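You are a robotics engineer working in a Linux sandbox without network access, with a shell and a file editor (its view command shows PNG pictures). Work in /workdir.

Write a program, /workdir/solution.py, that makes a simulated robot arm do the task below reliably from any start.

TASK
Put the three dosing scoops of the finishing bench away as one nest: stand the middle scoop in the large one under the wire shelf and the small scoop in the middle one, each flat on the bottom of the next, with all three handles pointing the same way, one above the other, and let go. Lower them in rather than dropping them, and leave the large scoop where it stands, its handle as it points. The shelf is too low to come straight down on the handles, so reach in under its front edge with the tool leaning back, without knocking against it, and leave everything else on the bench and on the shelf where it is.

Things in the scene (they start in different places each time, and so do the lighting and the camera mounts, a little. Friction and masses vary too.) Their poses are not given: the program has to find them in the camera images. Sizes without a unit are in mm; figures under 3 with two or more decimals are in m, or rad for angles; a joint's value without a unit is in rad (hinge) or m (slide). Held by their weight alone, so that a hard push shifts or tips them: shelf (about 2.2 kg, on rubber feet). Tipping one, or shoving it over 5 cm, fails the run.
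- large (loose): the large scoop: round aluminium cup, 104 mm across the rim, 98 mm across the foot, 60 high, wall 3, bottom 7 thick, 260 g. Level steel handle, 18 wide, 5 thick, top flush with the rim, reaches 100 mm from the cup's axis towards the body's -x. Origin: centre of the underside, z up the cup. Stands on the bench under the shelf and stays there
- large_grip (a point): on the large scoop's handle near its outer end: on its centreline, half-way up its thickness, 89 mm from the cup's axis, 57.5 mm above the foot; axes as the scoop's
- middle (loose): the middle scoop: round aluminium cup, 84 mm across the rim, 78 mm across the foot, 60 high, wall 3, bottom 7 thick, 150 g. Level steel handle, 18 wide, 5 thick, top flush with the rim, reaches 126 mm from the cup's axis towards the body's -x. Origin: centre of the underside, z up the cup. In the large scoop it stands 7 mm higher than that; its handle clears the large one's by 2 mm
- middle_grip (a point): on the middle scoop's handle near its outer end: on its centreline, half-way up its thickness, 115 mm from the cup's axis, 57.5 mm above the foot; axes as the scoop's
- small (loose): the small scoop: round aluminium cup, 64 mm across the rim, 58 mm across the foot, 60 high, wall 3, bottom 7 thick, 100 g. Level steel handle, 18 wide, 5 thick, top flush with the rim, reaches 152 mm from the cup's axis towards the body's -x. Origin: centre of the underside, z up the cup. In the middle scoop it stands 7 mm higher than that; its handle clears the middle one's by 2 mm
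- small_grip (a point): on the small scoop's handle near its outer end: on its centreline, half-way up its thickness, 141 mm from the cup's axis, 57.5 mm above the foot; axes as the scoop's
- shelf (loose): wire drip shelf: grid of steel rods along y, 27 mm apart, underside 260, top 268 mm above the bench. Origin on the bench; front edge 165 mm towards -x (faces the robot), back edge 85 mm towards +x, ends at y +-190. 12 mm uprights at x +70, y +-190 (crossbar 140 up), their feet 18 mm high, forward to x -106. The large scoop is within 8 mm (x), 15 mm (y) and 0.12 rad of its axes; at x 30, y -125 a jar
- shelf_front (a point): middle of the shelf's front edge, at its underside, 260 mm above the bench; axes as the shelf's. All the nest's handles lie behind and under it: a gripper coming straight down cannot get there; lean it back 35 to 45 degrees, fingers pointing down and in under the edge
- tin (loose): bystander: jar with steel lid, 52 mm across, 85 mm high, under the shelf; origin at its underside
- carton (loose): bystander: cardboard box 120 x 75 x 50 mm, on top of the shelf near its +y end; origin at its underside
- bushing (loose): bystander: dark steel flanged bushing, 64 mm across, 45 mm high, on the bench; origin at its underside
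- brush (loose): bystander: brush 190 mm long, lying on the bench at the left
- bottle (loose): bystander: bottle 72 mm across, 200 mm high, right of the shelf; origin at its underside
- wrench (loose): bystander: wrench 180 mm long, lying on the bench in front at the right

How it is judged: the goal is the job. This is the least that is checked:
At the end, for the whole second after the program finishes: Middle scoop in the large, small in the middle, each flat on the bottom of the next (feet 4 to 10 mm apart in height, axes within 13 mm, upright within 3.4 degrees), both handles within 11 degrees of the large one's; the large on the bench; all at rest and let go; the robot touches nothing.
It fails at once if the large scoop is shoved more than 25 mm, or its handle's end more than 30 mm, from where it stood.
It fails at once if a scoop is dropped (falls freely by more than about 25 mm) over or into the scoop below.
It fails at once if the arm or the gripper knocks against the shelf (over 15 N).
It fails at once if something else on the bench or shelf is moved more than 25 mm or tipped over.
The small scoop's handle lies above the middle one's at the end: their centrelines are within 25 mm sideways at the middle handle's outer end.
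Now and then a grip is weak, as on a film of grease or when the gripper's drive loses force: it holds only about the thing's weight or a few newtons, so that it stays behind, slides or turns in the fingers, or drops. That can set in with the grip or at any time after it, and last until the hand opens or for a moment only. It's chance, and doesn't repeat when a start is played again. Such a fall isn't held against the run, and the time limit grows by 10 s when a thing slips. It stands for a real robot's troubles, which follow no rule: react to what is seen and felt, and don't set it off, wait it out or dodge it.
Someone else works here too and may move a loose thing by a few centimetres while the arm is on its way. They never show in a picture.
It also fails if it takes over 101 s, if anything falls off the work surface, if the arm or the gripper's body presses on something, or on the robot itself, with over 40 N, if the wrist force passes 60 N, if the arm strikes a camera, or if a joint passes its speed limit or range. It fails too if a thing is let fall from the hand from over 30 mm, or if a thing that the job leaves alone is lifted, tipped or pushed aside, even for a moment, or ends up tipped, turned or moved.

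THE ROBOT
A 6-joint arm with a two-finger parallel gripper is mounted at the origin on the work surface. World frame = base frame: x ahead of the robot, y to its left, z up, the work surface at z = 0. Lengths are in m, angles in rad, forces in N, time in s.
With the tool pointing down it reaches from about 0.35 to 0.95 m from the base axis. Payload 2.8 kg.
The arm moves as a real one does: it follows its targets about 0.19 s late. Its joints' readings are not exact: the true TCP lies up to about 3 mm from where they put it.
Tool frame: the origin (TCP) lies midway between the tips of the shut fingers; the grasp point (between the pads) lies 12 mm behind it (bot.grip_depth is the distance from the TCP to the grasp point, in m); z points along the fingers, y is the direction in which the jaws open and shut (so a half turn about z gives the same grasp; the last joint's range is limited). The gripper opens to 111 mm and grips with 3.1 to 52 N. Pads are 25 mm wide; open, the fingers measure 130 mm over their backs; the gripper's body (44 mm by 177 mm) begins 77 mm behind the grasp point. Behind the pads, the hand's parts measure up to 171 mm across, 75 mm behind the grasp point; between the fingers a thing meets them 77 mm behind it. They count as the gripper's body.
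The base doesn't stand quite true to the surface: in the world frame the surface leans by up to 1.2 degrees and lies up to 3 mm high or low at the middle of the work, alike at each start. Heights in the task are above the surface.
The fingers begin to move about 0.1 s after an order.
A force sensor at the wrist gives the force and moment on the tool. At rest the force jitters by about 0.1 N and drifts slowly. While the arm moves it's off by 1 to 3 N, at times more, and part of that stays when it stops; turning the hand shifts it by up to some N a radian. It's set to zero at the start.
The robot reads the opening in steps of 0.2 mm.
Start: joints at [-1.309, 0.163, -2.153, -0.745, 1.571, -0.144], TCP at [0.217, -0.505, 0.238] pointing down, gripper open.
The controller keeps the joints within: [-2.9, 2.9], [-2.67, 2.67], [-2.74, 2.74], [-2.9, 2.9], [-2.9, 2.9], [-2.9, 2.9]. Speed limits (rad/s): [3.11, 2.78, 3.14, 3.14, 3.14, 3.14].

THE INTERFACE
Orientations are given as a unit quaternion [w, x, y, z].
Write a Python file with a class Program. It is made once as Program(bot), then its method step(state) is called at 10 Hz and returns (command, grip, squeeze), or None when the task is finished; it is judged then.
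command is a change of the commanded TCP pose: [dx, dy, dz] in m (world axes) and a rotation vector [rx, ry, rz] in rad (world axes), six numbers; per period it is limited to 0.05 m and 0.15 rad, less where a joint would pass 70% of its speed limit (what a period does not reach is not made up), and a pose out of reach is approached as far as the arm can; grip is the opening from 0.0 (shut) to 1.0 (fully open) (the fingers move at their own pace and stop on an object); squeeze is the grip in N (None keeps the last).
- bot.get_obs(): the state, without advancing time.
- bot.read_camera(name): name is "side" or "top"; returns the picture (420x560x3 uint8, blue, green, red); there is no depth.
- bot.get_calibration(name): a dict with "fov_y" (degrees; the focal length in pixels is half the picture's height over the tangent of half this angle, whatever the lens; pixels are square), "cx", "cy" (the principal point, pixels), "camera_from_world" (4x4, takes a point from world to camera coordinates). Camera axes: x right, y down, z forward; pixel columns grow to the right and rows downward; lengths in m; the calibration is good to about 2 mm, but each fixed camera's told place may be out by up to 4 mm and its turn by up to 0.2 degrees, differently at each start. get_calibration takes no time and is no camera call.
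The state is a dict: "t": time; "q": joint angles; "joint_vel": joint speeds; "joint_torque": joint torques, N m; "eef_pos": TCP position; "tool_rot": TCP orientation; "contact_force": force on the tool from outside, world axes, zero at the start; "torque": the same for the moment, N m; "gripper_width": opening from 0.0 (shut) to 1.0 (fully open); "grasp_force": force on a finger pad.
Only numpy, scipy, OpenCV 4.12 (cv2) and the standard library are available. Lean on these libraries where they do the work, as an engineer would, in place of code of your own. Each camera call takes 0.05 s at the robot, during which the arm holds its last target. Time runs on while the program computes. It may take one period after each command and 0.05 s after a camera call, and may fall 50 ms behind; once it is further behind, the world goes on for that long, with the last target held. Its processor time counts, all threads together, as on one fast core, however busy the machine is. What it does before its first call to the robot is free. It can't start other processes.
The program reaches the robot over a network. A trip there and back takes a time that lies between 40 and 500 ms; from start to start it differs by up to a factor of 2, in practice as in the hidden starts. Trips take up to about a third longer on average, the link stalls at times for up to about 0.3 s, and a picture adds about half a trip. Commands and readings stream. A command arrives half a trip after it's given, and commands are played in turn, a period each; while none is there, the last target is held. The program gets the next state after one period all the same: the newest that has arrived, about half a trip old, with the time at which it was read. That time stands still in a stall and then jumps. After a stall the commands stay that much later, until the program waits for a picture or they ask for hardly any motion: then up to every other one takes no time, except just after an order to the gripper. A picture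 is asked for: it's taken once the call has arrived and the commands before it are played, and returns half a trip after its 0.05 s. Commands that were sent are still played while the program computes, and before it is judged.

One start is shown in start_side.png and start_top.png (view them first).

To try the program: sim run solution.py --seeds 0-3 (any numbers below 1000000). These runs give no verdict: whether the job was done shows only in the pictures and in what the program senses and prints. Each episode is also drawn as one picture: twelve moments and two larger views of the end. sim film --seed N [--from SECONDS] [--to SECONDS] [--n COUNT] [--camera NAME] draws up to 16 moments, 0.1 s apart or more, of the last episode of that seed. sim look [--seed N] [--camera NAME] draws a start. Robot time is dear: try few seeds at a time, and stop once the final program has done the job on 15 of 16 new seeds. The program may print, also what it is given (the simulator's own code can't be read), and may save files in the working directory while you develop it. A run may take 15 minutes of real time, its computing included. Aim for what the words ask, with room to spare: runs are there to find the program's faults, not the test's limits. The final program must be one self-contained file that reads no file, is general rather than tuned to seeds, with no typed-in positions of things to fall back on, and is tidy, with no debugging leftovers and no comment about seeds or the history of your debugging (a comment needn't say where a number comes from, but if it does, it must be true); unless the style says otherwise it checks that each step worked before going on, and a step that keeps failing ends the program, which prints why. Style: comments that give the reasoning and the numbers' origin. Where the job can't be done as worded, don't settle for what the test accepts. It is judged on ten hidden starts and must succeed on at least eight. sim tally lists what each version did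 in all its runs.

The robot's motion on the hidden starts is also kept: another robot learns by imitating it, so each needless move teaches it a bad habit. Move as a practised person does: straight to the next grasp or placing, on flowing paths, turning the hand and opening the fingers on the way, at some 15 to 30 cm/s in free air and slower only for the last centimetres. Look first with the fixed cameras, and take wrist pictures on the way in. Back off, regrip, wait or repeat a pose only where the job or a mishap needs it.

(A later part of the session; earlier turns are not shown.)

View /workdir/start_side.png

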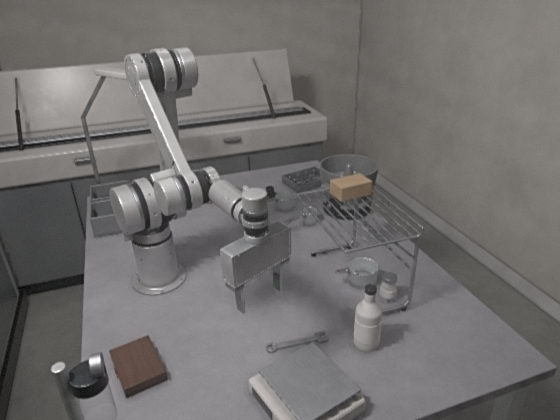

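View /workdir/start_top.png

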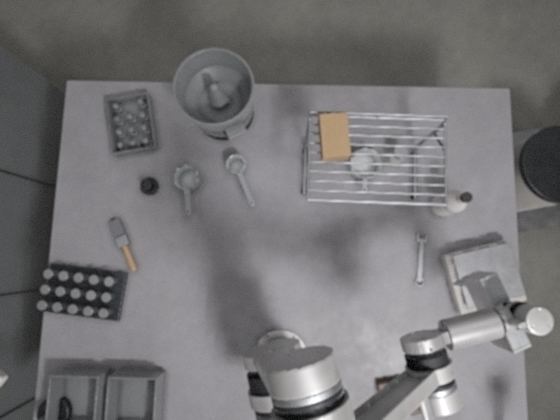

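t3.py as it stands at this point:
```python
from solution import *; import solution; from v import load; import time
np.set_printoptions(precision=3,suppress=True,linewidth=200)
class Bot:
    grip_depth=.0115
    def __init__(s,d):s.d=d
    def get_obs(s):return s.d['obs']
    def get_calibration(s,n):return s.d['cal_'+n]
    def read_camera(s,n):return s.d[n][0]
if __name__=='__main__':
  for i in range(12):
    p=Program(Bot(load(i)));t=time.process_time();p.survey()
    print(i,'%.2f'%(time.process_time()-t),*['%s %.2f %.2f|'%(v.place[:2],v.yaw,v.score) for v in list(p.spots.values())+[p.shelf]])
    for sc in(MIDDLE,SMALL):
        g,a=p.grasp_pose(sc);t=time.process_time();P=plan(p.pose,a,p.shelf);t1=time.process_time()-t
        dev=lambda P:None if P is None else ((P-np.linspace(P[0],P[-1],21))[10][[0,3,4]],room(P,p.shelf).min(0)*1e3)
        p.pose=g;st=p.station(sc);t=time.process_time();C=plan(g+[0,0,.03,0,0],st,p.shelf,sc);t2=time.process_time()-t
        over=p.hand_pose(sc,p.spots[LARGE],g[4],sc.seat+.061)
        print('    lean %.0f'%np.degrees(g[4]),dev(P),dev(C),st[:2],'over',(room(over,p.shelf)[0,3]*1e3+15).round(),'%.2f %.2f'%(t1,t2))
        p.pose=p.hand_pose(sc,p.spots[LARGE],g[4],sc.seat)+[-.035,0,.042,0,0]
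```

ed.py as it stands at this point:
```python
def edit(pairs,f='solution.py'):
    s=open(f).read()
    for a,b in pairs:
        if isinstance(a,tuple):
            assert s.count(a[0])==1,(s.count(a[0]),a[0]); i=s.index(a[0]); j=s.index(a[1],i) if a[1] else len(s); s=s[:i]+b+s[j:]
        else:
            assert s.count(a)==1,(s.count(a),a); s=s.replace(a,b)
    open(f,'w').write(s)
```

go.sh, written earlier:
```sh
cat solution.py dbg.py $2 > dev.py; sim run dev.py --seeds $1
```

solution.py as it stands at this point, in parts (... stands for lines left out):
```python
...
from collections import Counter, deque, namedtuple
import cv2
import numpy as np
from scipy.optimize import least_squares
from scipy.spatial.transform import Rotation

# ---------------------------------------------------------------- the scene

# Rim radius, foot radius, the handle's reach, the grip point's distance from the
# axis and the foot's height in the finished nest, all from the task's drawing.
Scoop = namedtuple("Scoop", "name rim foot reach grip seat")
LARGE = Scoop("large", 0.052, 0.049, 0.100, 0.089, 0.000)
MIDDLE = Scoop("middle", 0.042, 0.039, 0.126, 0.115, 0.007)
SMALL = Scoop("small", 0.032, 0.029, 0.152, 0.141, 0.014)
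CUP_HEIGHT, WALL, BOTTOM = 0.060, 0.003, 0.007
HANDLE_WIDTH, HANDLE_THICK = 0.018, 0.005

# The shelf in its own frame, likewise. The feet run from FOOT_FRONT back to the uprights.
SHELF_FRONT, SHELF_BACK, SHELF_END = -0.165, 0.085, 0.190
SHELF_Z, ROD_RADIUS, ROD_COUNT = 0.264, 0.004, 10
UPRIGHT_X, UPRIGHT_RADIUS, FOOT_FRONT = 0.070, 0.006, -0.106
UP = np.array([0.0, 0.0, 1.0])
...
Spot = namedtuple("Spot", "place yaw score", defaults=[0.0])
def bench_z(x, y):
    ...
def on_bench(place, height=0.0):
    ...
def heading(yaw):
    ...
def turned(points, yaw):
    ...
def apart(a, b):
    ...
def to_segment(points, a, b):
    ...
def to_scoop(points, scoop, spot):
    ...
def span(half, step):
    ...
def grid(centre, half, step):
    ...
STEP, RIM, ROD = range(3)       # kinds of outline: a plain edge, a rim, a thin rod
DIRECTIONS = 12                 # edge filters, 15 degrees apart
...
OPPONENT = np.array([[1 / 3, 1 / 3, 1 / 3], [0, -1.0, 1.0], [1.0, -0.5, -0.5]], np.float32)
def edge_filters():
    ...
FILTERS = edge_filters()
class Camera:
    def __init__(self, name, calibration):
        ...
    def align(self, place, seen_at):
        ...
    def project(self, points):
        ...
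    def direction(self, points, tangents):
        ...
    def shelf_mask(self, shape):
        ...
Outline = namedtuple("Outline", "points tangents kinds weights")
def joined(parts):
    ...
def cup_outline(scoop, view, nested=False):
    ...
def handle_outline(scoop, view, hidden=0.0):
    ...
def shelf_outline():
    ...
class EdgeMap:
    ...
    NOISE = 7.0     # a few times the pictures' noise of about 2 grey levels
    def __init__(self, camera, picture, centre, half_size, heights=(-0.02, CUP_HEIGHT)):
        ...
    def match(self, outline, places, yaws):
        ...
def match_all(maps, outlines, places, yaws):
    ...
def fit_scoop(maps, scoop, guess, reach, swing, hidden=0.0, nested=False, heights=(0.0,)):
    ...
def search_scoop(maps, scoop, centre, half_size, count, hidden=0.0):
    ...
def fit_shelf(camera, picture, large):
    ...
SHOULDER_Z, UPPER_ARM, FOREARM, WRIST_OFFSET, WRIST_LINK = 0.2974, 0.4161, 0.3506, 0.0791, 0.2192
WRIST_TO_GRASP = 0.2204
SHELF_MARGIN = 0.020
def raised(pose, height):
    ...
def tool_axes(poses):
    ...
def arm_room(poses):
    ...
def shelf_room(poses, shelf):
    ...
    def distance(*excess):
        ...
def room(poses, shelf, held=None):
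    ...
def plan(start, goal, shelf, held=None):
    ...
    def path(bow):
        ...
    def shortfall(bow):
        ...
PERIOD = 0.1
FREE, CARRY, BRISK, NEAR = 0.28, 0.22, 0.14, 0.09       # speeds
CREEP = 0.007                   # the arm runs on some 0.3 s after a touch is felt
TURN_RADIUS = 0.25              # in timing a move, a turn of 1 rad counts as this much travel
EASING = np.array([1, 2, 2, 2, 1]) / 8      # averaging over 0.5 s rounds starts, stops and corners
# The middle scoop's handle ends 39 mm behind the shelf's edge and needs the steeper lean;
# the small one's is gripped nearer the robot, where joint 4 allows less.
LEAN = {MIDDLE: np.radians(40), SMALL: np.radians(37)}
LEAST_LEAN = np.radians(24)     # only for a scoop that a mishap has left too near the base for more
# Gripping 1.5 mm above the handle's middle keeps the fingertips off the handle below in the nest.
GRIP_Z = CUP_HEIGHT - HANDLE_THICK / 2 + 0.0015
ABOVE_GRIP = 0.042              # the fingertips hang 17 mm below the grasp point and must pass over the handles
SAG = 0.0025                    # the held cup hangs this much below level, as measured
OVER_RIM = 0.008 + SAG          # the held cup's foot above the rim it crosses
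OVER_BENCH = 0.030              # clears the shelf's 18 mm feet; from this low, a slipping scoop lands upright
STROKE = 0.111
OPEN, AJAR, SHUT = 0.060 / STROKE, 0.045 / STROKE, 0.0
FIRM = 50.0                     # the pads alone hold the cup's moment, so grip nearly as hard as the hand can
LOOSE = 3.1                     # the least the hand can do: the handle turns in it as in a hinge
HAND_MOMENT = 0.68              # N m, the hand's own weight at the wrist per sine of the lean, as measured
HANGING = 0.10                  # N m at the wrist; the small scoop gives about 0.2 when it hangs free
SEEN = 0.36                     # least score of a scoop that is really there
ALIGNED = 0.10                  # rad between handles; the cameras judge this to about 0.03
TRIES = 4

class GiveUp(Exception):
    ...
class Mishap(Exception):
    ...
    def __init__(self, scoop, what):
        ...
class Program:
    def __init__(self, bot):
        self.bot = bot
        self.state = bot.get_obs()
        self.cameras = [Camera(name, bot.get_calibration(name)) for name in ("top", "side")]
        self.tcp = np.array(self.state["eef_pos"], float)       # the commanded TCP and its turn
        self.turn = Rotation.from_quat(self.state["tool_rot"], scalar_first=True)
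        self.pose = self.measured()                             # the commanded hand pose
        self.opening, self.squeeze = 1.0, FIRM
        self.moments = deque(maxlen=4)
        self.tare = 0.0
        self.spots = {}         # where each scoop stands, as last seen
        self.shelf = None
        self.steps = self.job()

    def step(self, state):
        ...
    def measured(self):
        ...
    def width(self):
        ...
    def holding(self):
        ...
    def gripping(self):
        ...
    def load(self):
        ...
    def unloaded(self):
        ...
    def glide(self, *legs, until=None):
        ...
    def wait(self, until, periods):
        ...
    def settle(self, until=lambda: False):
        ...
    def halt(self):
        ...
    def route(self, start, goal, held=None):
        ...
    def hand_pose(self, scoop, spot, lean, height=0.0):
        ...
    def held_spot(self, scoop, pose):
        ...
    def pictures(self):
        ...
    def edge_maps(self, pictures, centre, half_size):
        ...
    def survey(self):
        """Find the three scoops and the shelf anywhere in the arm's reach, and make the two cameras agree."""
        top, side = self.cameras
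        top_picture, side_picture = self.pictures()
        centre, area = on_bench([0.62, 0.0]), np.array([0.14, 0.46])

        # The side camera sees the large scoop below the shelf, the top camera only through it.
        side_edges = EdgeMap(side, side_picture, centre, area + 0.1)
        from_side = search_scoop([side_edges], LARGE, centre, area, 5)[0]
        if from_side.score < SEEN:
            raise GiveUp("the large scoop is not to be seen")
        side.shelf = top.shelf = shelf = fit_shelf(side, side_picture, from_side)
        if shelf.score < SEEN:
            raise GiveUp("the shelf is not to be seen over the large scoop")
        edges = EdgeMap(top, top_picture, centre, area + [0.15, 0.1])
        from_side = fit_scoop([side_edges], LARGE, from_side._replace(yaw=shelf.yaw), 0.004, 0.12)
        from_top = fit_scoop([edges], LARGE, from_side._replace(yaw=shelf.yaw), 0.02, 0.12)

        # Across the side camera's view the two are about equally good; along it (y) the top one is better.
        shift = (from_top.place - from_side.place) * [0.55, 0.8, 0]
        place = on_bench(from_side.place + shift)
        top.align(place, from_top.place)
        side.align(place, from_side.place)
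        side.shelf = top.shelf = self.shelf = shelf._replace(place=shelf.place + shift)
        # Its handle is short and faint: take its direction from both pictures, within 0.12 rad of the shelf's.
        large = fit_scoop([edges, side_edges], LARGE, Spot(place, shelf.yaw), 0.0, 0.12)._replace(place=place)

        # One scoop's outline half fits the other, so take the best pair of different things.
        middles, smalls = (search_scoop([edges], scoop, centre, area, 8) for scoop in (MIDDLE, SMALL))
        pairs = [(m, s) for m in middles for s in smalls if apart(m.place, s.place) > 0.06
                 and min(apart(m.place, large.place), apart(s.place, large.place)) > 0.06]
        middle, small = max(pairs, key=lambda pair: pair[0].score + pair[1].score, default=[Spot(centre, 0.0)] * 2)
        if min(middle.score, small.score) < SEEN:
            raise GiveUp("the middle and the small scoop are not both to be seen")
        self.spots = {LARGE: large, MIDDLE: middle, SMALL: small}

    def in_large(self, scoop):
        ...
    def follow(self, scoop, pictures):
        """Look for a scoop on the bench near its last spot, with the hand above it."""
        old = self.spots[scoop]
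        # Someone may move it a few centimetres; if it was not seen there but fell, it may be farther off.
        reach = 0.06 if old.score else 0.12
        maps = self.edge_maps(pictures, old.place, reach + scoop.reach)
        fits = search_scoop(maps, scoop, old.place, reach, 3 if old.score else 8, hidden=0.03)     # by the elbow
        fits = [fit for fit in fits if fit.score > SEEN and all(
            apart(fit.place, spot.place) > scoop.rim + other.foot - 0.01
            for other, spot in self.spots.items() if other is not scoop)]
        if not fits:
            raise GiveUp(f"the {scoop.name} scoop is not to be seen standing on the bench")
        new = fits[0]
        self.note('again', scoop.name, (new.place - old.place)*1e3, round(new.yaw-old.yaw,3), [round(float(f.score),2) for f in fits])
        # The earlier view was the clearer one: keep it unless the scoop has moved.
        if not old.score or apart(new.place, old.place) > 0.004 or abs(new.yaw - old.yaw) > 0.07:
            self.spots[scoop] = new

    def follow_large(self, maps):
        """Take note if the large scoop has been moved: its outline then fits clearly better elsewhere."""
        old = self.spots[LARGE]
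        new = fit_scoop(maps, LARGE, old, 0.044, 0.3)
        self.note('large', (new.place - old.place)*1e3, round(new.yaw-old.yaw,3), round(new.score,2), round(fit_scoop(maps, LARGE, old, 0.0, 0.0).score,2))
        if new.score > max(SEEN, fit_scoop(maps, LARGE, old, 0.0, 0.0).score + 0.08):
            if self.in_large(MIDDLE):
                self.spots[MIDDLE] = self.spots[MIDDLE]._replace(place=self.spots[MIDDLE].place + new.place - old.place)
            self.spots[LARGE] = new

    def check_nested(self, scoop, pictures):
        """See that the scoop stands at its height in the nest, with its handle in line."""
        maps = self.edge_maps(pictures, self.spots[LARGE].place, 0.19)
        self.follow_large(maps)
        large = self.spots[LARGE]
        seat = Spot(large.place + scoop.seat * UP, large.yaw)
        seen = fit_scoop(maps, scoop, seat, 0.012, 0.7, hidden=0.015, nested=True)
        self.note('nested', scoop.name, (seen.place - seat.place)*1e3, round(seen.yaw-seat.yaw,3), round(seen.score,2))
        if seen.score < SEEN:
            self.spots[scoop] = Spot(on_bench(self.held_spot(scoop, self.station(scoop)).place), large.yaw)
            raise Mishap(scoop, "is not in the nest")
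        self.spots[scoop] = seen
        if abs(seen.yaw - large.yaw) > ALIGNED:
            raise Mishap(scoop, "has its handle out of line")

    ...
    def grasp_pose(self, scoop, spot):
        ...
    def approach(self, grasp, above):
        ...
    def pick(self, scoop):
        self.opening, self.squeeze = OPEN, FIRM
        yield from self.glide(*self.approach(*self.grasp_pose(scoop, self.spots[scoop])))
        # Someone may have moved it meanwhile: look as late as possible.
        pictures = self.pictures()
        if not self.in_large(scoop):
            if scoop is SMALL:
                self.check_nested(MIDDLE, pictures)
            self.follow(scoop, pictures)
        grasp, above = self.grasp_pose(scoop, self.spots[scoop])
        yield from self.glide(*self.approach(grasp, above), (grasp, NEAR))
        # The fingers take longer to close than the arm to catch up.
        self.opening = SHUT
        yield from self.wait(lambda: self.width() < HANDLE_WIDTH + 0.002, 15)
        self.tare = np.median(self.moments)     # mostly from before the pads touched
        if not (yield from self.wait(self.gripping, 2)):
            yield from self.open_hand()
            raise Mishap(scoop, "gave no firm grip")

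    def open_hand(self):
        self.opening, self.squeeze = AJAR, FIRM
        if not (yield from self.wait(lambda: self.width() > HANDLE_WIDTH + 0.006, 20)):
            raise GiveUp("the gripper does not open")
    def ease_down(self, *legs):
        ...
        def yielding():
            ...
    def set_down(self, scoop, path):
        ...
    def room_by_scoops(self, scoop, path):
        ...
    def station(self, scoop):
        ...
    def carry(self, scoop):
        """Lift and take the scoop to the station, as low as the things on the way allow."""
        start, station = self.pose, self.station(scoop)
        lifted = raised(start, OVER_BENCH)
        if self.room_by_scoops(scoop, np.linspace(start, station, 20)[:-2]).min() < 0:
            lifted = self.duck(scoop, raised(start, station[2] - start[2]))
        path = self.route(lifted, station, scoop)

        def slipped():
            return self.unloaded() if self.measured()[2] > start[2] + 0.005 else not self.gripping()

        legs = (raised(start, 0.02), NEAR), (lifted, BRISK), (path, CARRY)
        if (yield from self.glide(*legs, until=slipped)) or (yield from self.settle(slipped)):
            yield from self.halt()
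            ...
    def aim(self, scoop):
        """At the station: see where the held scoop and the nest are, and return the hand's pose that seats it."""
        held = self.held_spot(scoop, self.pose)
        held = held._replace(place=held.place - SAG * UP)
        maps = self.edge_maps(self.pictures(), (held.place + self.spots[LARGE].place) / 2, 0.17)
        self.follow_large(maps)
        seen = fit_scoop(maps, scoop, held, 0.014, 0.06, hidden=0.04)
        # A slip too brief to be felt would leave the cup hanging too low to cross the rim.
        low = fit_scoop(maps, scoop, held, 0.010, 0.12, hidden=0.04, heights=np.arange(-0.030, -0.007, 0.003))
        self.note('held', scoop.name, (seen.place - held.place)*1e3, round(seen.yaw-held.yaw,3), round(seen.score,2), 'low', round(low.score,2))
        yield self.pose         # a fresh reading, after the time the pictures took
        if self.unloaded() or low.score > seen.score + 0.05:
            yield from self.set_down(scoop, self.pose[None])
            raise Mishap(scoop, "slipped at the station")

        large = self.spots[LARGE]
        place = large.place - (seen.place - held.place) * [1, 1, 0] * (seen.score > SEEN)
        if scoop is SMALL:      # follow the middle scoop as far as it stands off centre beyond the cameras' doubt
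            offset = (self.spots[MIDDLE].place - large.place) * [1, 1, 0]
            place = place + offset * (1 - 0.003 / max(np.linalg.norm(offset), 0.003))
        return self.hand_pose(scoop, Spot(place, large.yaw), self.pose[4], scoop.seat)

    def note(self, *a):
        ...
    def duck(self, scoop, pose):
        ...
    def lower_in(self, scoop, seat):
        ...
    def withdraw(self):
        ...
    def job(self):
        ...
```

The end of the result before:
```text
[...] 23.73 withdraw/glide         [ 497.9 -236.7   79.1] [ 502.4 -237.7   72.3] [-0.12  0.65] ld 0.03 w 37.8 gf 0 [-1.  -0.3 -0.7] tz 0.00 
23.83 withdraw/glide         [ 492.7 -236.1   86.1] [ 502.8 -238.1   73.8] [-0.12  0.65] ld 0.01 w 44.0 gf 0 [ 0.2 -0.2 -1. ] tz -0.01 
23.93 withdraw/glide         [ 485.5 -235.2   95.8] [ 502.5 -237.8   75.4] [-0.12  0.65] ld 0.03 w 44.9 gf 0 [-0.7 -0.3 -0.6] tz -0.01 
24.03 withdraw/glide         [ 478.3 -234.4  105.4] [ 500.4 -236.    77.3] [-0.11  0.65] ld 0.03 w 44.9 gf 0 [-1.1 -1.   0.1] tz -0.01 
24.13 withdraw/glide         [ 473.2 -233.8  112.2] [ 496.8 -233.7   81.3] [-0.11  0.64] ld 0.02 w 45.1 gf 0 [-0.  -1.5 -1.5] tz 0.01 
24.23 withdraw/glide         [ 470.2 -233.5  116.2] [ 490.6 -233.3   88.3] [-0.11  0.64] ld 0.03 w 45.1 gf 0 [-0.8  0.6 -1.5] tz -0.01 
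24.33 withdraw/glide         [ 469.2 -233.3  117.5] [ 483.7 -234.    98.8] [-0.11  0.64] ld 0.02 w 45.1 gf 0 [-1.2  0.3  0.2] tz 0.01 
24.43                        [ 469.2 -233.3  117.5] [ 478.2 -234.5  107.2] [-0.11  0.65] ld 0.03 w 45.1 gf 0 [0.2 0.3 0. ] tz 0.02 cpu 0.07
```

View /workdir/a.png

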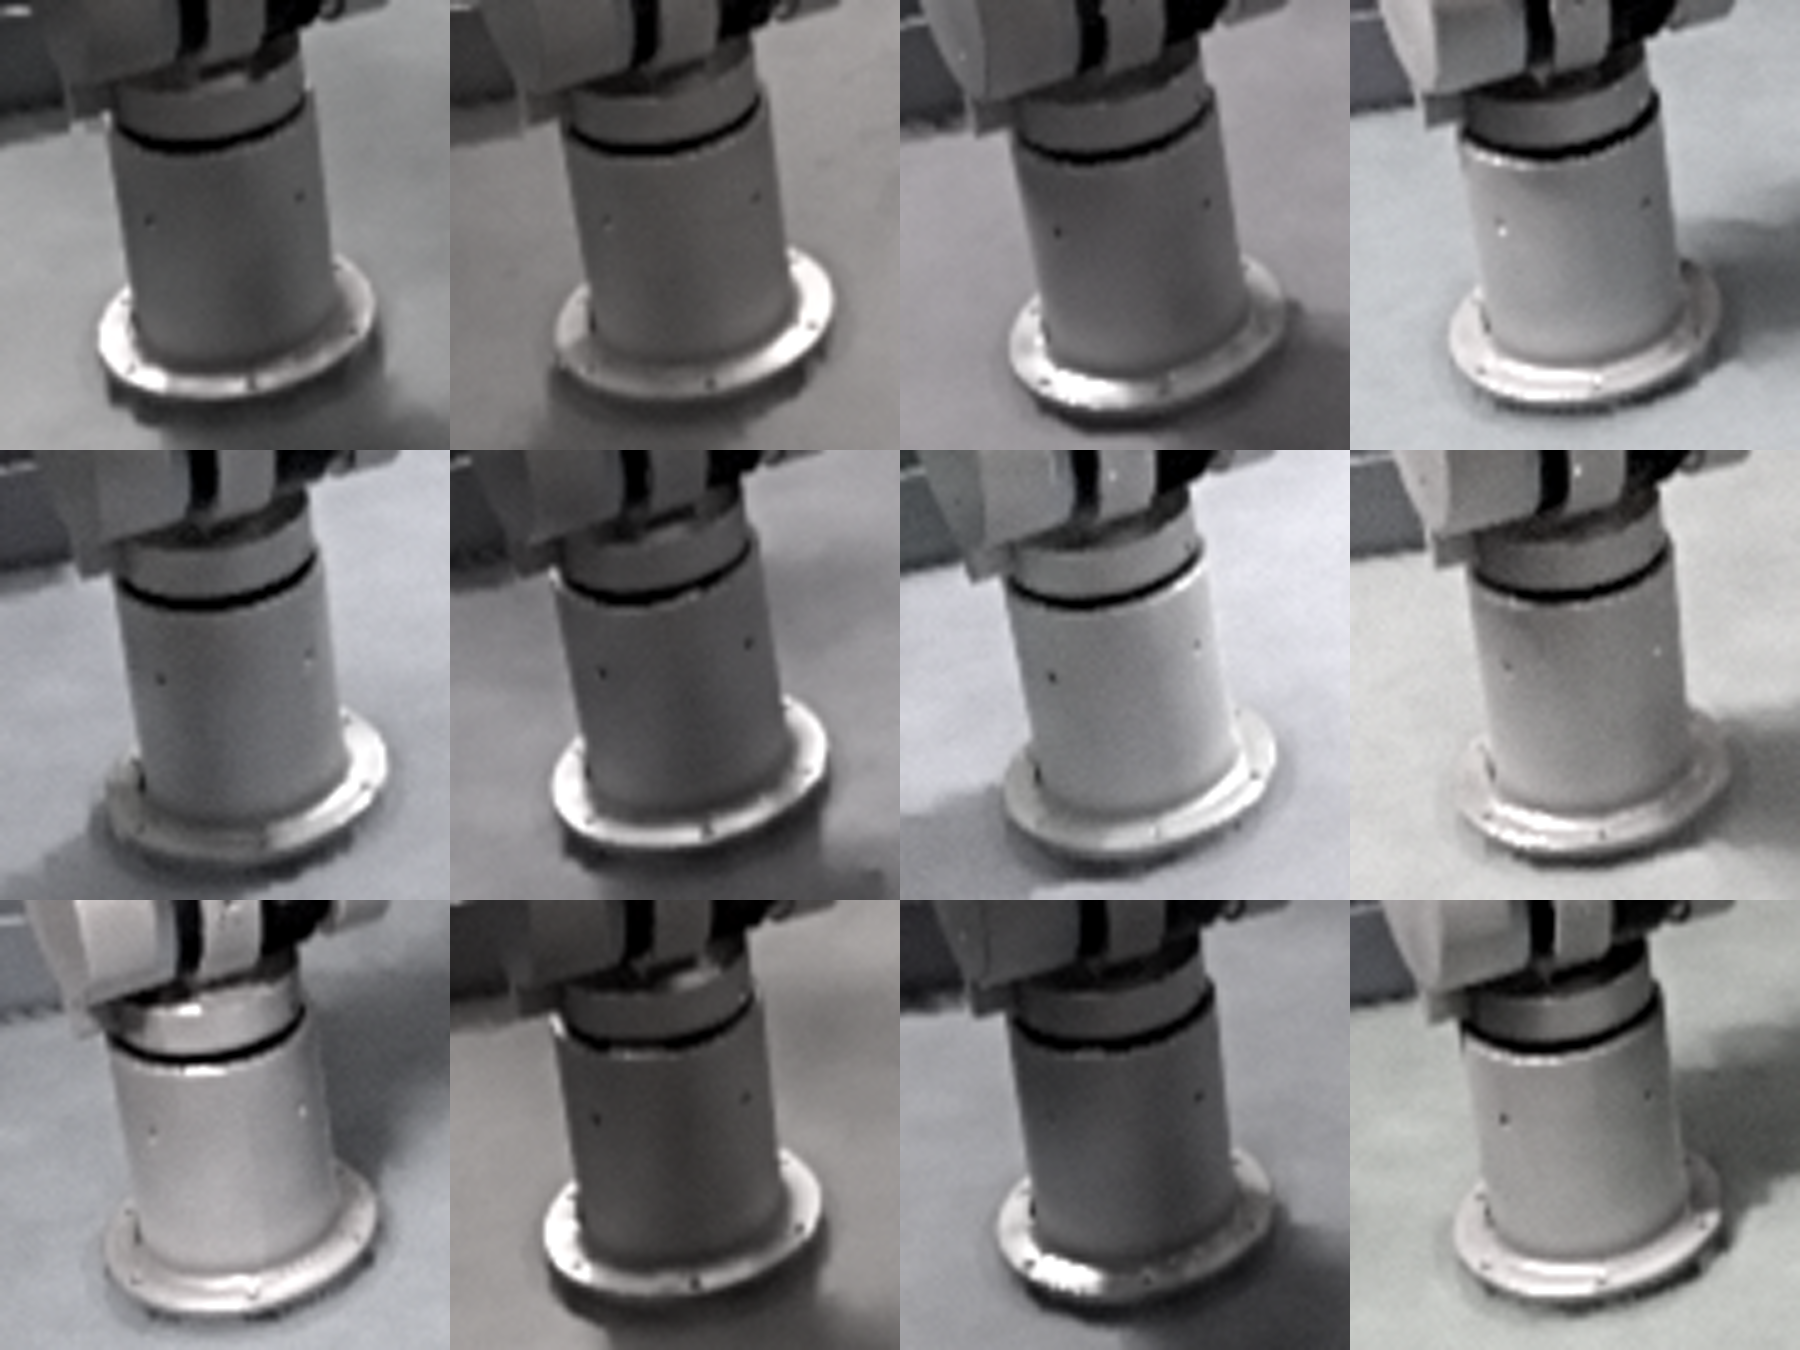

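```bash
cd /workdir; cat > t4.py <<'E'
from t3 import *
def ped(cam,rr,h,R):
    a0=np.arctan2(cam.centre[1],cam.centre[0]);a=a0+span(1.3,.065)
    parts=[(rr*heading(a)+h*UP,heading(a+np.pi/2),ROD,1.)]
    for s in(-1,1):
        o=R*heading(a0+s*np.arccos(R/np.hypot(*cam.centre[:2])));parts.append((np.linspace(o+.07*UP,o+.15*UP,14),UP,STEP,1.))
    return joined(parts)
D=[load(i) for i in range(12)];C=[Camera('side',d['cal_side']) for d in D];E=[EdgeMap(c,d['side'][0],np.zeros(3),.12,(0,.22)) for c,d in zip(C,D)]
x,z=np.meshgrid(span(.012,.0005),span(.012,.0005));pl=np.c_[x.ravel(),0*x.ravel(),z.ravel()]
def f(*a):
    o=[]
    for c,e in zip(C,E):
        s,w=e.match(ped(c,*a),pl,np.zeros(1));o.append([*pl[s.argmax()][[0,2]]*1e3,s.max()/w[0,0]])
    return np.array(o)
print(max((f(rr,h,R)[:,2].mean(),rr,h,R) for rr in(.06,.063,.066,.069,.072) for h in(.16,.175,.19) for R in(.066,.068,.070,.072,.074)))
import itertools
b=max((f(rr,h,R)[:,2].mean(),rr,h,R) for rr in np.arange(.062,.072,.001) for h in(.165,.175,.185) for R in np.arange(.067,.074,.001));print(b)
o=f(*b[1:]);print(o.T,o.mean(0))
dif=[];d2=[]
for d,c,oo in zip(D,C,o):
    p=Program(Bot(d));al={};orig=Camera.align
    def rec(s,a,b_): al[s.name]=b_;orig(s,a,b_)
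    Camera.align=rec;p.survey();Camera.align=orig
    dif.append((al['side']-al['top'])[:2]*1e3)
    sh=c.project(np.array([oo[0],0,oo[1]])*1e-3+[0,0,.15])-c.project(np.array([0,0,.15]))
    P=al['side']+[0,0,.05];J=np.array([(c.project(P+e*1e-3)-c.project(P)) for e in np.eye(3)[:2]]).T
    d2.append(np.linalg.solve(J,sh))
dif=np.array(dif);d2=np.array(d2);print(dif.T,d2.T,dif.mean(0),dif.std(0),d2.mean(0),d2.std(0),(dif-d2).mean(0),(dif-d2).std(0),sep='\n')
E
python3 t4.py
```

```text
(np.float64(1.2274312834808792), 0.06, 0.175, 0.066)
(np.float64(1.1696124422377436), np.float64(0.062), 0.185, np.float64(0.067))
[[ -0.5     2.      2.     -3.      2.     -1.5    -4.5     2.5     0.     -5.5    -1.5    -0.5  ]
 [ -4.     -3.     -8.5    -4.5   -10.     -2.     -4.     -4.     -9.     -2.      1.5    -1.   ]
 [  1.202   1.242   1.181   1.126   1.2     1.198   1.156   1.165   1.253   1.104   1.141   1.067]] [-0.708 -4.208  1.17 ]
[[ -6.   -1.5   5.    0.5  -1.5   5.    0.    1.   -3.   -9.   -2.5   8. ]
 [ -4.    6.  -14.   -0.5  -4.5   2.5   4.    2.   -7.5   3.    5.5   4.5]]
[[ -3.018   0.589  -2.657  -5.907  -3.944  -2.974  -7.645   0.434  -4.937  -7.393  -0.91   -1.109]
 [ -5.691  -4.311 -11.934  -6.004 -14.071  -2.702  -5.474  -5.836 -12.381  -2.39    2.172  -1.353]]
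[-0.333 -0.25 ]
[4.57  5.843]
[-3.289 -5.831]
[2.672 4.621]
[2.956 5.581]
[4.361 3.391]
```

```bash
cd /workdir; sed -i 's/^print(max.*//; s/np.arange(.062,.072,.001) for h in(.165,.175,.185) for R in np.arange(.067,.074,.001)/np.arange(.054,.066,.002) for h in(.175,) for R in np.arange(.058,.068,.001)/' t4.py; python3 t4.py
```

```text
(np.float64(1.2430019747231895), np.float64(0.058), 0.175, np.float64(0.065))
[[-0.5    2.     2.    -3.     1.5   -1.5   -5.     2.5    0.    -5.    -1.5   -0.5  ]
 [ 3.     3.5   -1.5    2.5   -3.     5.5    3.     2.5   -2.     5.     8.5    6.   ]
 [ 1.304  1.334  1.274  1.185  1.285  1.299  1.26   1.267  1.205  1.199  1.204  1.101]] [-0.75   2.75   1.243]
[[ -6.   -1.5   5.    0.5  -1.5   5.    0.    1.   -3.   -9.   -2.5   8. ]
 [ -4.    6.  -14.   -0.5  -4.5   2.5   4.    2.   -7.5   3.    5.5   4.5]]
[[ 1.263  4.334  1.406 -1.958 -0.156  1.672 -3.93   4.362 -1.099 -3.007  2.828  2.713]
 [ 4.352  4.668 -2.25   3.697 -4.312  7.919  4.758  3.319 -2.757  7.463 11.776  8.391]]
[-0.333 -0.25 ]
[4.57  5.843]
[0.702 3.919]
[2.633 4.677]
[-1.036 -4.169]
[4.362 3.504]
```

```bash
cd /workdir; python3 - <<'E'
from ed import edit
edit([
(("# Rim radius, foot radius","CUP_HEIGHT, WALL"),
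'''# Rim radius, foot radius, the handle's reach and the foot's height in the finished nest are from
# the task. The grip lies 6 mm inside the task's grip point: in trials the cup drooped badly when
# the pads were a few millimetres beyond that point, and they still cleared the handle below at 8.
Scoop = namedtuple("Scoop", "name rim foot reach seat grip")
LARGE = Scoop("large", 0.052, 0.049, 0.100, 0.000, None)
MIDDLE = Scoop("middle", 0.042, 0.039, 0.126, 0.007, 0.109)
SMALL = Scoop("small", 0.032, 0.029, 0.152, 0.014, 0.135)
'''),
("* [0.55, 0.8, 0]","* [0.45, 0.8, 0]"),
("SAG = 0.0025                    # the held cup hangs this much below level, as measured\nOVER_RIM = 0.008 + SAG          # the held cup's foot above the rim it crosses\n",
 "SAG, MOST_SAG = 0.002, 0.006    # the pads give a little: how far the held cup usually hangs below level, and may\nOVER_RIM = MOST_SAG + 0.005     # the held cup's foot, if level, above the rim it crosses\n"),
("LOOSE = 3.1 ","FULL_HOLD = 0.0167              # the pads squash to 17.0 mm or more on a good length of handle, further on its tip\nLOOSE = 3.1 "),
("        self.spots = {} ","        self.inset = 0.0        # how much further in than planned the handles have proved to need gripping\n        self.spots = {} "),
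(("        # The earlier view was","    def check_nested"),
'''        # The earlier view was the clearer one: keep it unless the scoop has moved.
        if not old.score or apart(new.place, old.place) > 0.008 or abs(new.yaw - old.yaw) > 0.12:
            # Away from the shelf, the top camera alone is the more exact.
            clear = apart(new.place, self.shelf.place) > SHELF_END + 0.1
            self.spots[scoop] = fit_scoop(maps[:1], scoop, new, 0.006, 0.06, hidden=0.02) if clear else new

    def follow_large(self, maps):
        """Take note if the large scoop has moved: its outline then fits clearly better elsewhere. Returns its score."""
        old = self.spots[LARGE]
        same, moved = (fit_scoop(maps, LARGE, old, reach, 0.0) for reach in (0.0, 0.044))
        self.note('large', (moved.place - old.place)*1e3, round(moved.score,2), round(same.score,2))
        if moved.score < max(same.score, SEEN) + 0.08:
            return same.score
        turned_too = fit_scoop(maps, LARGE, moved, 0.0, 0.3)
        if self.in_large(MIDDLE):
            self.spots[MIDDLE] = self.spots[MIDDLE]._replace(place=self.spots[MIDDLE].place + moved.place - old.place)
        self.spots[LARGE] = turned_too if turned_too.score > moved.score + 0.04 else moved._replace(yaw=old.yaw)
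        return moved.score

'''),
("        self.follow_large(maps)\n        large = self.spots[LARGE]\n        seat =","        if self.follow_large(maps) < SEEN:\n            raise GiveUp(\"the large scoop is no longer where it stood\")\n        large = self.spots[LARGE]\n        seat ="),
("        grasp, above = self.grasp_pose(scoop, self.spots[scoop])\n        yield from self.glide(*self.approach(grasp, above), (grasp, NEAR))\n",
 "        spot = self.spots[scoop]\n        grasp, above = self.grasp_pose(scoop, spot._replace(place=spot.place + self.inset * heading(spot.yaw)))\n        yield from self.glide(*self.approach(grasp, above), (grasp, NEAR))\n"),
('''            raise Mishap(scoop, "gave no firm grip")
''','''            raise Mishap(scoop, "gave no firm grip")
        if self.width() < FULL_HOLD and self.inset < 2 * INSET_STEP:
            self.inset += INSET_STEP
            yield from self.open_hand()
            raise Mishap(scoop, "was caught only by its handle's tip")
'''),
("TRIES = 4","INSET_STEP = 0.005\nTRIES = 5"),
(("        def slipped():","    def aim("),
'''        lift = []       # (height, load) as the cup leaves the bench

        def drooping():
            """Whether the cup still leant on the bench when the hand had risen by more than the allowed sag."""
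            full = [load for height, load in lift if height > 0.018]
            return len(full) >= 2 and any(load < 0.6 * np.mean(full) for height, load in lift if MOST_SAG < height < 0.018)

        def failing():
            height = self.measured()[2] - start[2] - 0.001      # the arm rests about 1 mm above its target
            if len(lift) < 10:
                lift.append((height, self.load()))
            return (self.unloaded() or drooping()) if height > MOST_SAG else not self.gripping()

        legs = (raised(start, 0.02), NEAR), (lifted, BRISK), (path, CARRY)
        if (yield from self.glide(*legs, until=failing)) or (yield from self.settle(failing)):
            drooped = not self.unloaded()
            yield from self.halt()
            yield from self.set_down(scoop, path)
            self.inset = min(self.inset + INSET_STEP * drooped, 2 * INSET_STEP)
            raise Mishap(scoop, "drooped in the grip" if drooped else "slipped on the way")

'''),
])
E
cat > inj.py <<'E'

class Program(Program):
    """weak grip injection: (scoop no, phase, trigger, duration, hide force)"""
    def __init__(s,bot):
        super().__init__(bot); s.todo=list(PLAN[s.file[-7:-4]]); s.weak=None; s.cur=None
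    def pick(s,scoop):
        s.cur=scoop.name; yield from super().pick(scoop)
    def step(s,st):
        if s.weak and s.weak[1] and abs(st['gripper_width']*STROKE-.018)<.002: st=dict(st,grasp_force=50.)
        r=super().step(st)
        if r is None: return r
        ph=s.log[-1]['ph']; m=s.measured()
        if s.todo and s.weak is None and s.cur==s.todo[0][0] and s.todo[0][1] in ph:
            L=s.spots[LARGE].place; cup=s.held_spot(MIDDLE if s.cur=='middle' else SMALL,m).place
            if eval(s.todo[0][2],dict(y=cup[1]-L[1],d=apart(cup,L),z=cup[2])):
                s.weak=[st['t']+s.todo[0][3],s.todo[0][4]]; print('%.1f INJECT'%st['t'],s.todo.pop(0))
        if s.weak:
            if r[1]>0 or st['t']>s.weak[0]+.4: s.weak=None
            elif st['t']<s.weak[0]: return r[0],r[1],3.1
        return r
E
cat > x3.py <<'E'
PLAN={'639':[('middle','carry','y<.33',99,True),('small','carry','z>0',99,True)],
'242':[('middle','lower_in','d<.11',99,False),('small','lower_in','z<.06',99,True)],
'017':[('middle','lower_in','d<.05',99,True),('small','carry','y<.24',.3,True)],
'549':[('middle','lower_in','d<.004',.3,True),('small','lower_in','d<.085',99,True)]}
E
sed -i 's/cat solution.py dbg.py $2 >/cat solution.py dbg.py $2 $3 >/' go.sh
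for s in 4-6 8; do bash go.sh $s inj.py x3.py; done
```

```text
seed 4: ran (48.05 s, 0.22 s of it while the program computed)
  peaks (forces smoothed over 0.04 s; joint_speed as a share of its limit): {'wrist_N': 3.01, 'joint_speed': 0.26}
  printed:
    /workdir/logs/639.pkl
    4.4 again middle [-3.     0.5   -0.047] 0.063 [0.49]
    Trying again: the middle scoop slipped on the way.
    8.1 again middle [-2.     -0.5    -0.0355] -0.005 [0.51]
    11.7 INJECT ('middle', 'carry', 'y<.33', 99, True)
    Trying again: the middle scoop slipped on the way.
    14.2 again middle [-2.5     0.     -0.0412] -0.006 [0.64]
    17.6 large [ 1.5    -1.      0.0198] 0.65 0.65
    17.6 held middle [5.  3.5 0.1] 0.038 0.46 low 0.4
    20.6 touch [ 0.1865 -0.5073  0.5632] 0.06
    23.2 large [-0.5    -1.5    -0.0157] 0.62 0.62
    23.2 nested middle [-7.5     7.5    -0.0862] 0.135 0.59
    Trying again: the middle scoop has its handle out of line.
    29.3 large [-11.5      3.5     -0.1723] 0.56 0.4
    29.3 held middle [  0.5    -13.      -0.0568] -0.09 0.46 low 0.39
    31.9 touch [ 0.0601 -0.4197  3.0509] 0.06
    34.5 large [0. 0. 0.] 0.6 0.6
    34.5 nested middle [-3.5     9.     -0.0127] -0.03 0.67
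    34.5 again small [1.     1.     0.0215] 0.0 [0.63]
    36.3 INJECT ('small', 'carry', 'z>0', 99, True)
    Trying again: the small scoop slipped on the way.
    38.3 large [0. 0. 0.] 0.59 0.59
    38.3 nested middle [-3.5     9.     -0.0128] -0.03 0.67
    38.3 again small [0.5    0.5    0.0108] -0.007 [0.62]
    42.4 large [ 1.     -1.      0.0115] 0.52 0.52
    42.4 held small [ 0.   -2.   -0.01] -0.045 0.49 low 0.41
    45.2 touch [ 0.3144 -0.5276  1.3819] 0.08
    46.4 large [0.     1.5    0.0075] 0.52 0.52
    46.4 nested small [-1.     7.5    0.021] -0.008 0.56
    The scoops are nested.
seed 5: ran (43.73 s, 0.22 s of it while the program computed)
  peaks (forces smoothed over 0.04 s; joint_speed as a share of its limit): {'wrist_N': 4.74, 'joint_speed': 0.31}
  printed:
    /workdir/logs/242.pkl
    3.9 again middle [-1.    -0.5   -0.019] 0.017 [0.59]
    8.5 large [1.    0.5   0.019] 0.61 0.61
    8.5 held middle [-1.      2.     -0.0065] -0.022 0.56 low 0.43
    9.0 INJECT ('middle', 'lower_in', 'd<.11', 99, False)
    9.2 touch [-67.947   73.4593  64.6141] 0.05
    Trying again: the middle scoop slipped short of the nest.
    11.9 again middle [-6.     2.    -0.089] -0.035 [0.66]
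    Trying again: the middle scoop slipped on the way.
    15.5 again middle [0.     1.5    0.0075] 0.04 [0.62]
    18.4 large [1.    0.5   0.019] 0.59 0.59
    18.4 held middle [-0.5     0.     -0.0083] 0.045 0.58 low 0.47
    21.4 touch [ 0.1976 -0.4943  1.5366] 0.08
    24.5 large [-0.5     0.5    -0.0057] 0.58 0.58
    24.5 nested middle [-5.5    10.     -0.0407] 0.135 0.52
    Trying again: the middle scoop has its handle out of line.
    31.3 large [-14.5     10.5     -0.1867] 0.56 0.25
    31.3 held middle [  3.5    -10.       0.0078] -0.09 0.51 low 0.53
    33.9 touch [-0.0097 -0.3657  3.5644] 0.06
    36.9 large [0.     0.5    0.0025] 0.61 0.61
    36.9 nested middle [ 4.5    -0.5     0.0718] 0.12 0.62
    Trying again: the middle scoop has its handle out of line.
    Giving up: the middle scoop gave no firm grip, on its try number 5
seed 6: ran (44.61 s, 0.26 s of it while the program computed)
  peaks (forces smoothed over 0.04 s; joint_speed as a share of its limit): {'wrist_N': 9.09, 'joint_speed': 0.3}
  printed:
    /workdir/logs/017.pkl
    4.0 again middle [ 0.    -1.    -0.005] -0.01 [0.54]
    8.5 large [ 1.5    -1.5     0.0172] 0.39 0.39
    8.5 held middle [3.    1.5   0.057] -0.008 0.5 low 0.4
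    10.1 INJECT ('middle', 'lower_in', 'd<.05', 99, True)
    10.3 touch [-11.2856   9.5223  61.7071] -0.17
    13.4 large [-5.5    -2.     -0.1007] 0.44 0.43
    13.4 nested middle [1.     0.     0.0165] 0.03 0.6
    16.2 large [-3.5    -1.     -0.0627] 0.59 0.57
    16.2 nested middle [0.5    2.     0.0183] 0.03 0.68
    16.2 again small [ 0.5    -1.      0.0033] -0.023 [0.58]
    20.7 INJECT ('small', 'carry', 'y<.24', 0.3, True)
    Trying again: the small scoop slipped on the way.
    23.9 large [-4.5    -1.     -0.0792] 0.45 0.43
    23.9 nested middle [1.     0.     0.0165] 0.03 0.53
    23.9 again small [36.     -3.5     0.5765] -0.037 [0.42]
    28.0 large [-5.     -1.     -0.0875] 0.44 0.42
    28.0 held small [-16.      7.     -0.229] 0.075 0.34 low 0.28
    30.2 touch [ 0.4488 -0.2902 50.8465] -0.91
    Trying again: the small scoop met the rim.
    34.4 large [-5.    -0.5   -0.085] 0.48 0.46
    34.4 nested middle [-7.5     3.5    -0.1063] 0.068 0.51
    34.4 again small [-15.     -1.5    -0.255] 0.02 [0.55, 0.37, 0.36]
    38.3 large [-5.5    -1.5    -0.0982] 0.45 0.42
    38.3 held small [0.5    2.     0.0182] 0.022 0.52 low 0.39
    41.5 touch [ 0.34   -0.4954  0.8159] 0.1
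    42.8 large [-6.5     0.     -0.1072] 0.52 0.47
    42.8 nested small [-8.5     4.5    -0.1177] 0.038 0.57
    The scoops are nested.
seed 4 drawn, picture: /workdir/pics/film_29_4.png
seed 5 drawn, picture: /workdir/pics/film_29_5.png
seed 6 drawn, picture: /workdir/pics/film_29_6.png
3 run
seed 8: ran (28.0 s, 0.3 s of it while the program computed)
  peaks (forces smoothed over 0.04 s; joint_speed as a share of its limit): {'wrist_N': 2.44, 'joint_speed': 0.29}; upsets: ['middle was moved 16 mm at 4.5 s']
  printed:
    /workdir/logs/549.pkl
    4.6 again middle [ 8.5    11.5     0.1978] 0.002 [0.6]
    10.6 large [ 0.     -0.5    -0.0025] 0.65 0.65
    10.6 held middle [ 3.5    -1.      0.0527] 0.0 0.54 low 0.46
    13.4 INJECT ('middle', 'lower_in', 'd<.004', 0.3, True)
    13.6 touch [ 0.152  -0.4454  2.6146] 0.06
    16.2 large [-3.    -1.5   -0.057] 0.53 0.53
    16.2 nested middle [-2.5    -2.     -0.0512] 0.008 0.66
    16.2 again small [-1.5    -0.5    -0.0273] 0.0 [0.57]
    21.1 large [-2.    -2.    -0.043] 0.5 0.5
    21.1 held small [1.     1.     0.0215] 0.015 0.45 low 0.42
    22.2 INJECT ('small', 'lower_in', 'd<.085', 99, True)
    22.4 touch [-40.0764  27.8346  67.8293] 0.1
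    26.0 large [-0.5    13.5     0.0593] 0.4 0.3
    Giving up: the large scoop is no longer where it stood
seed 8 drawn, picture: /workdir/pics/film_30_8.png
1 run
```

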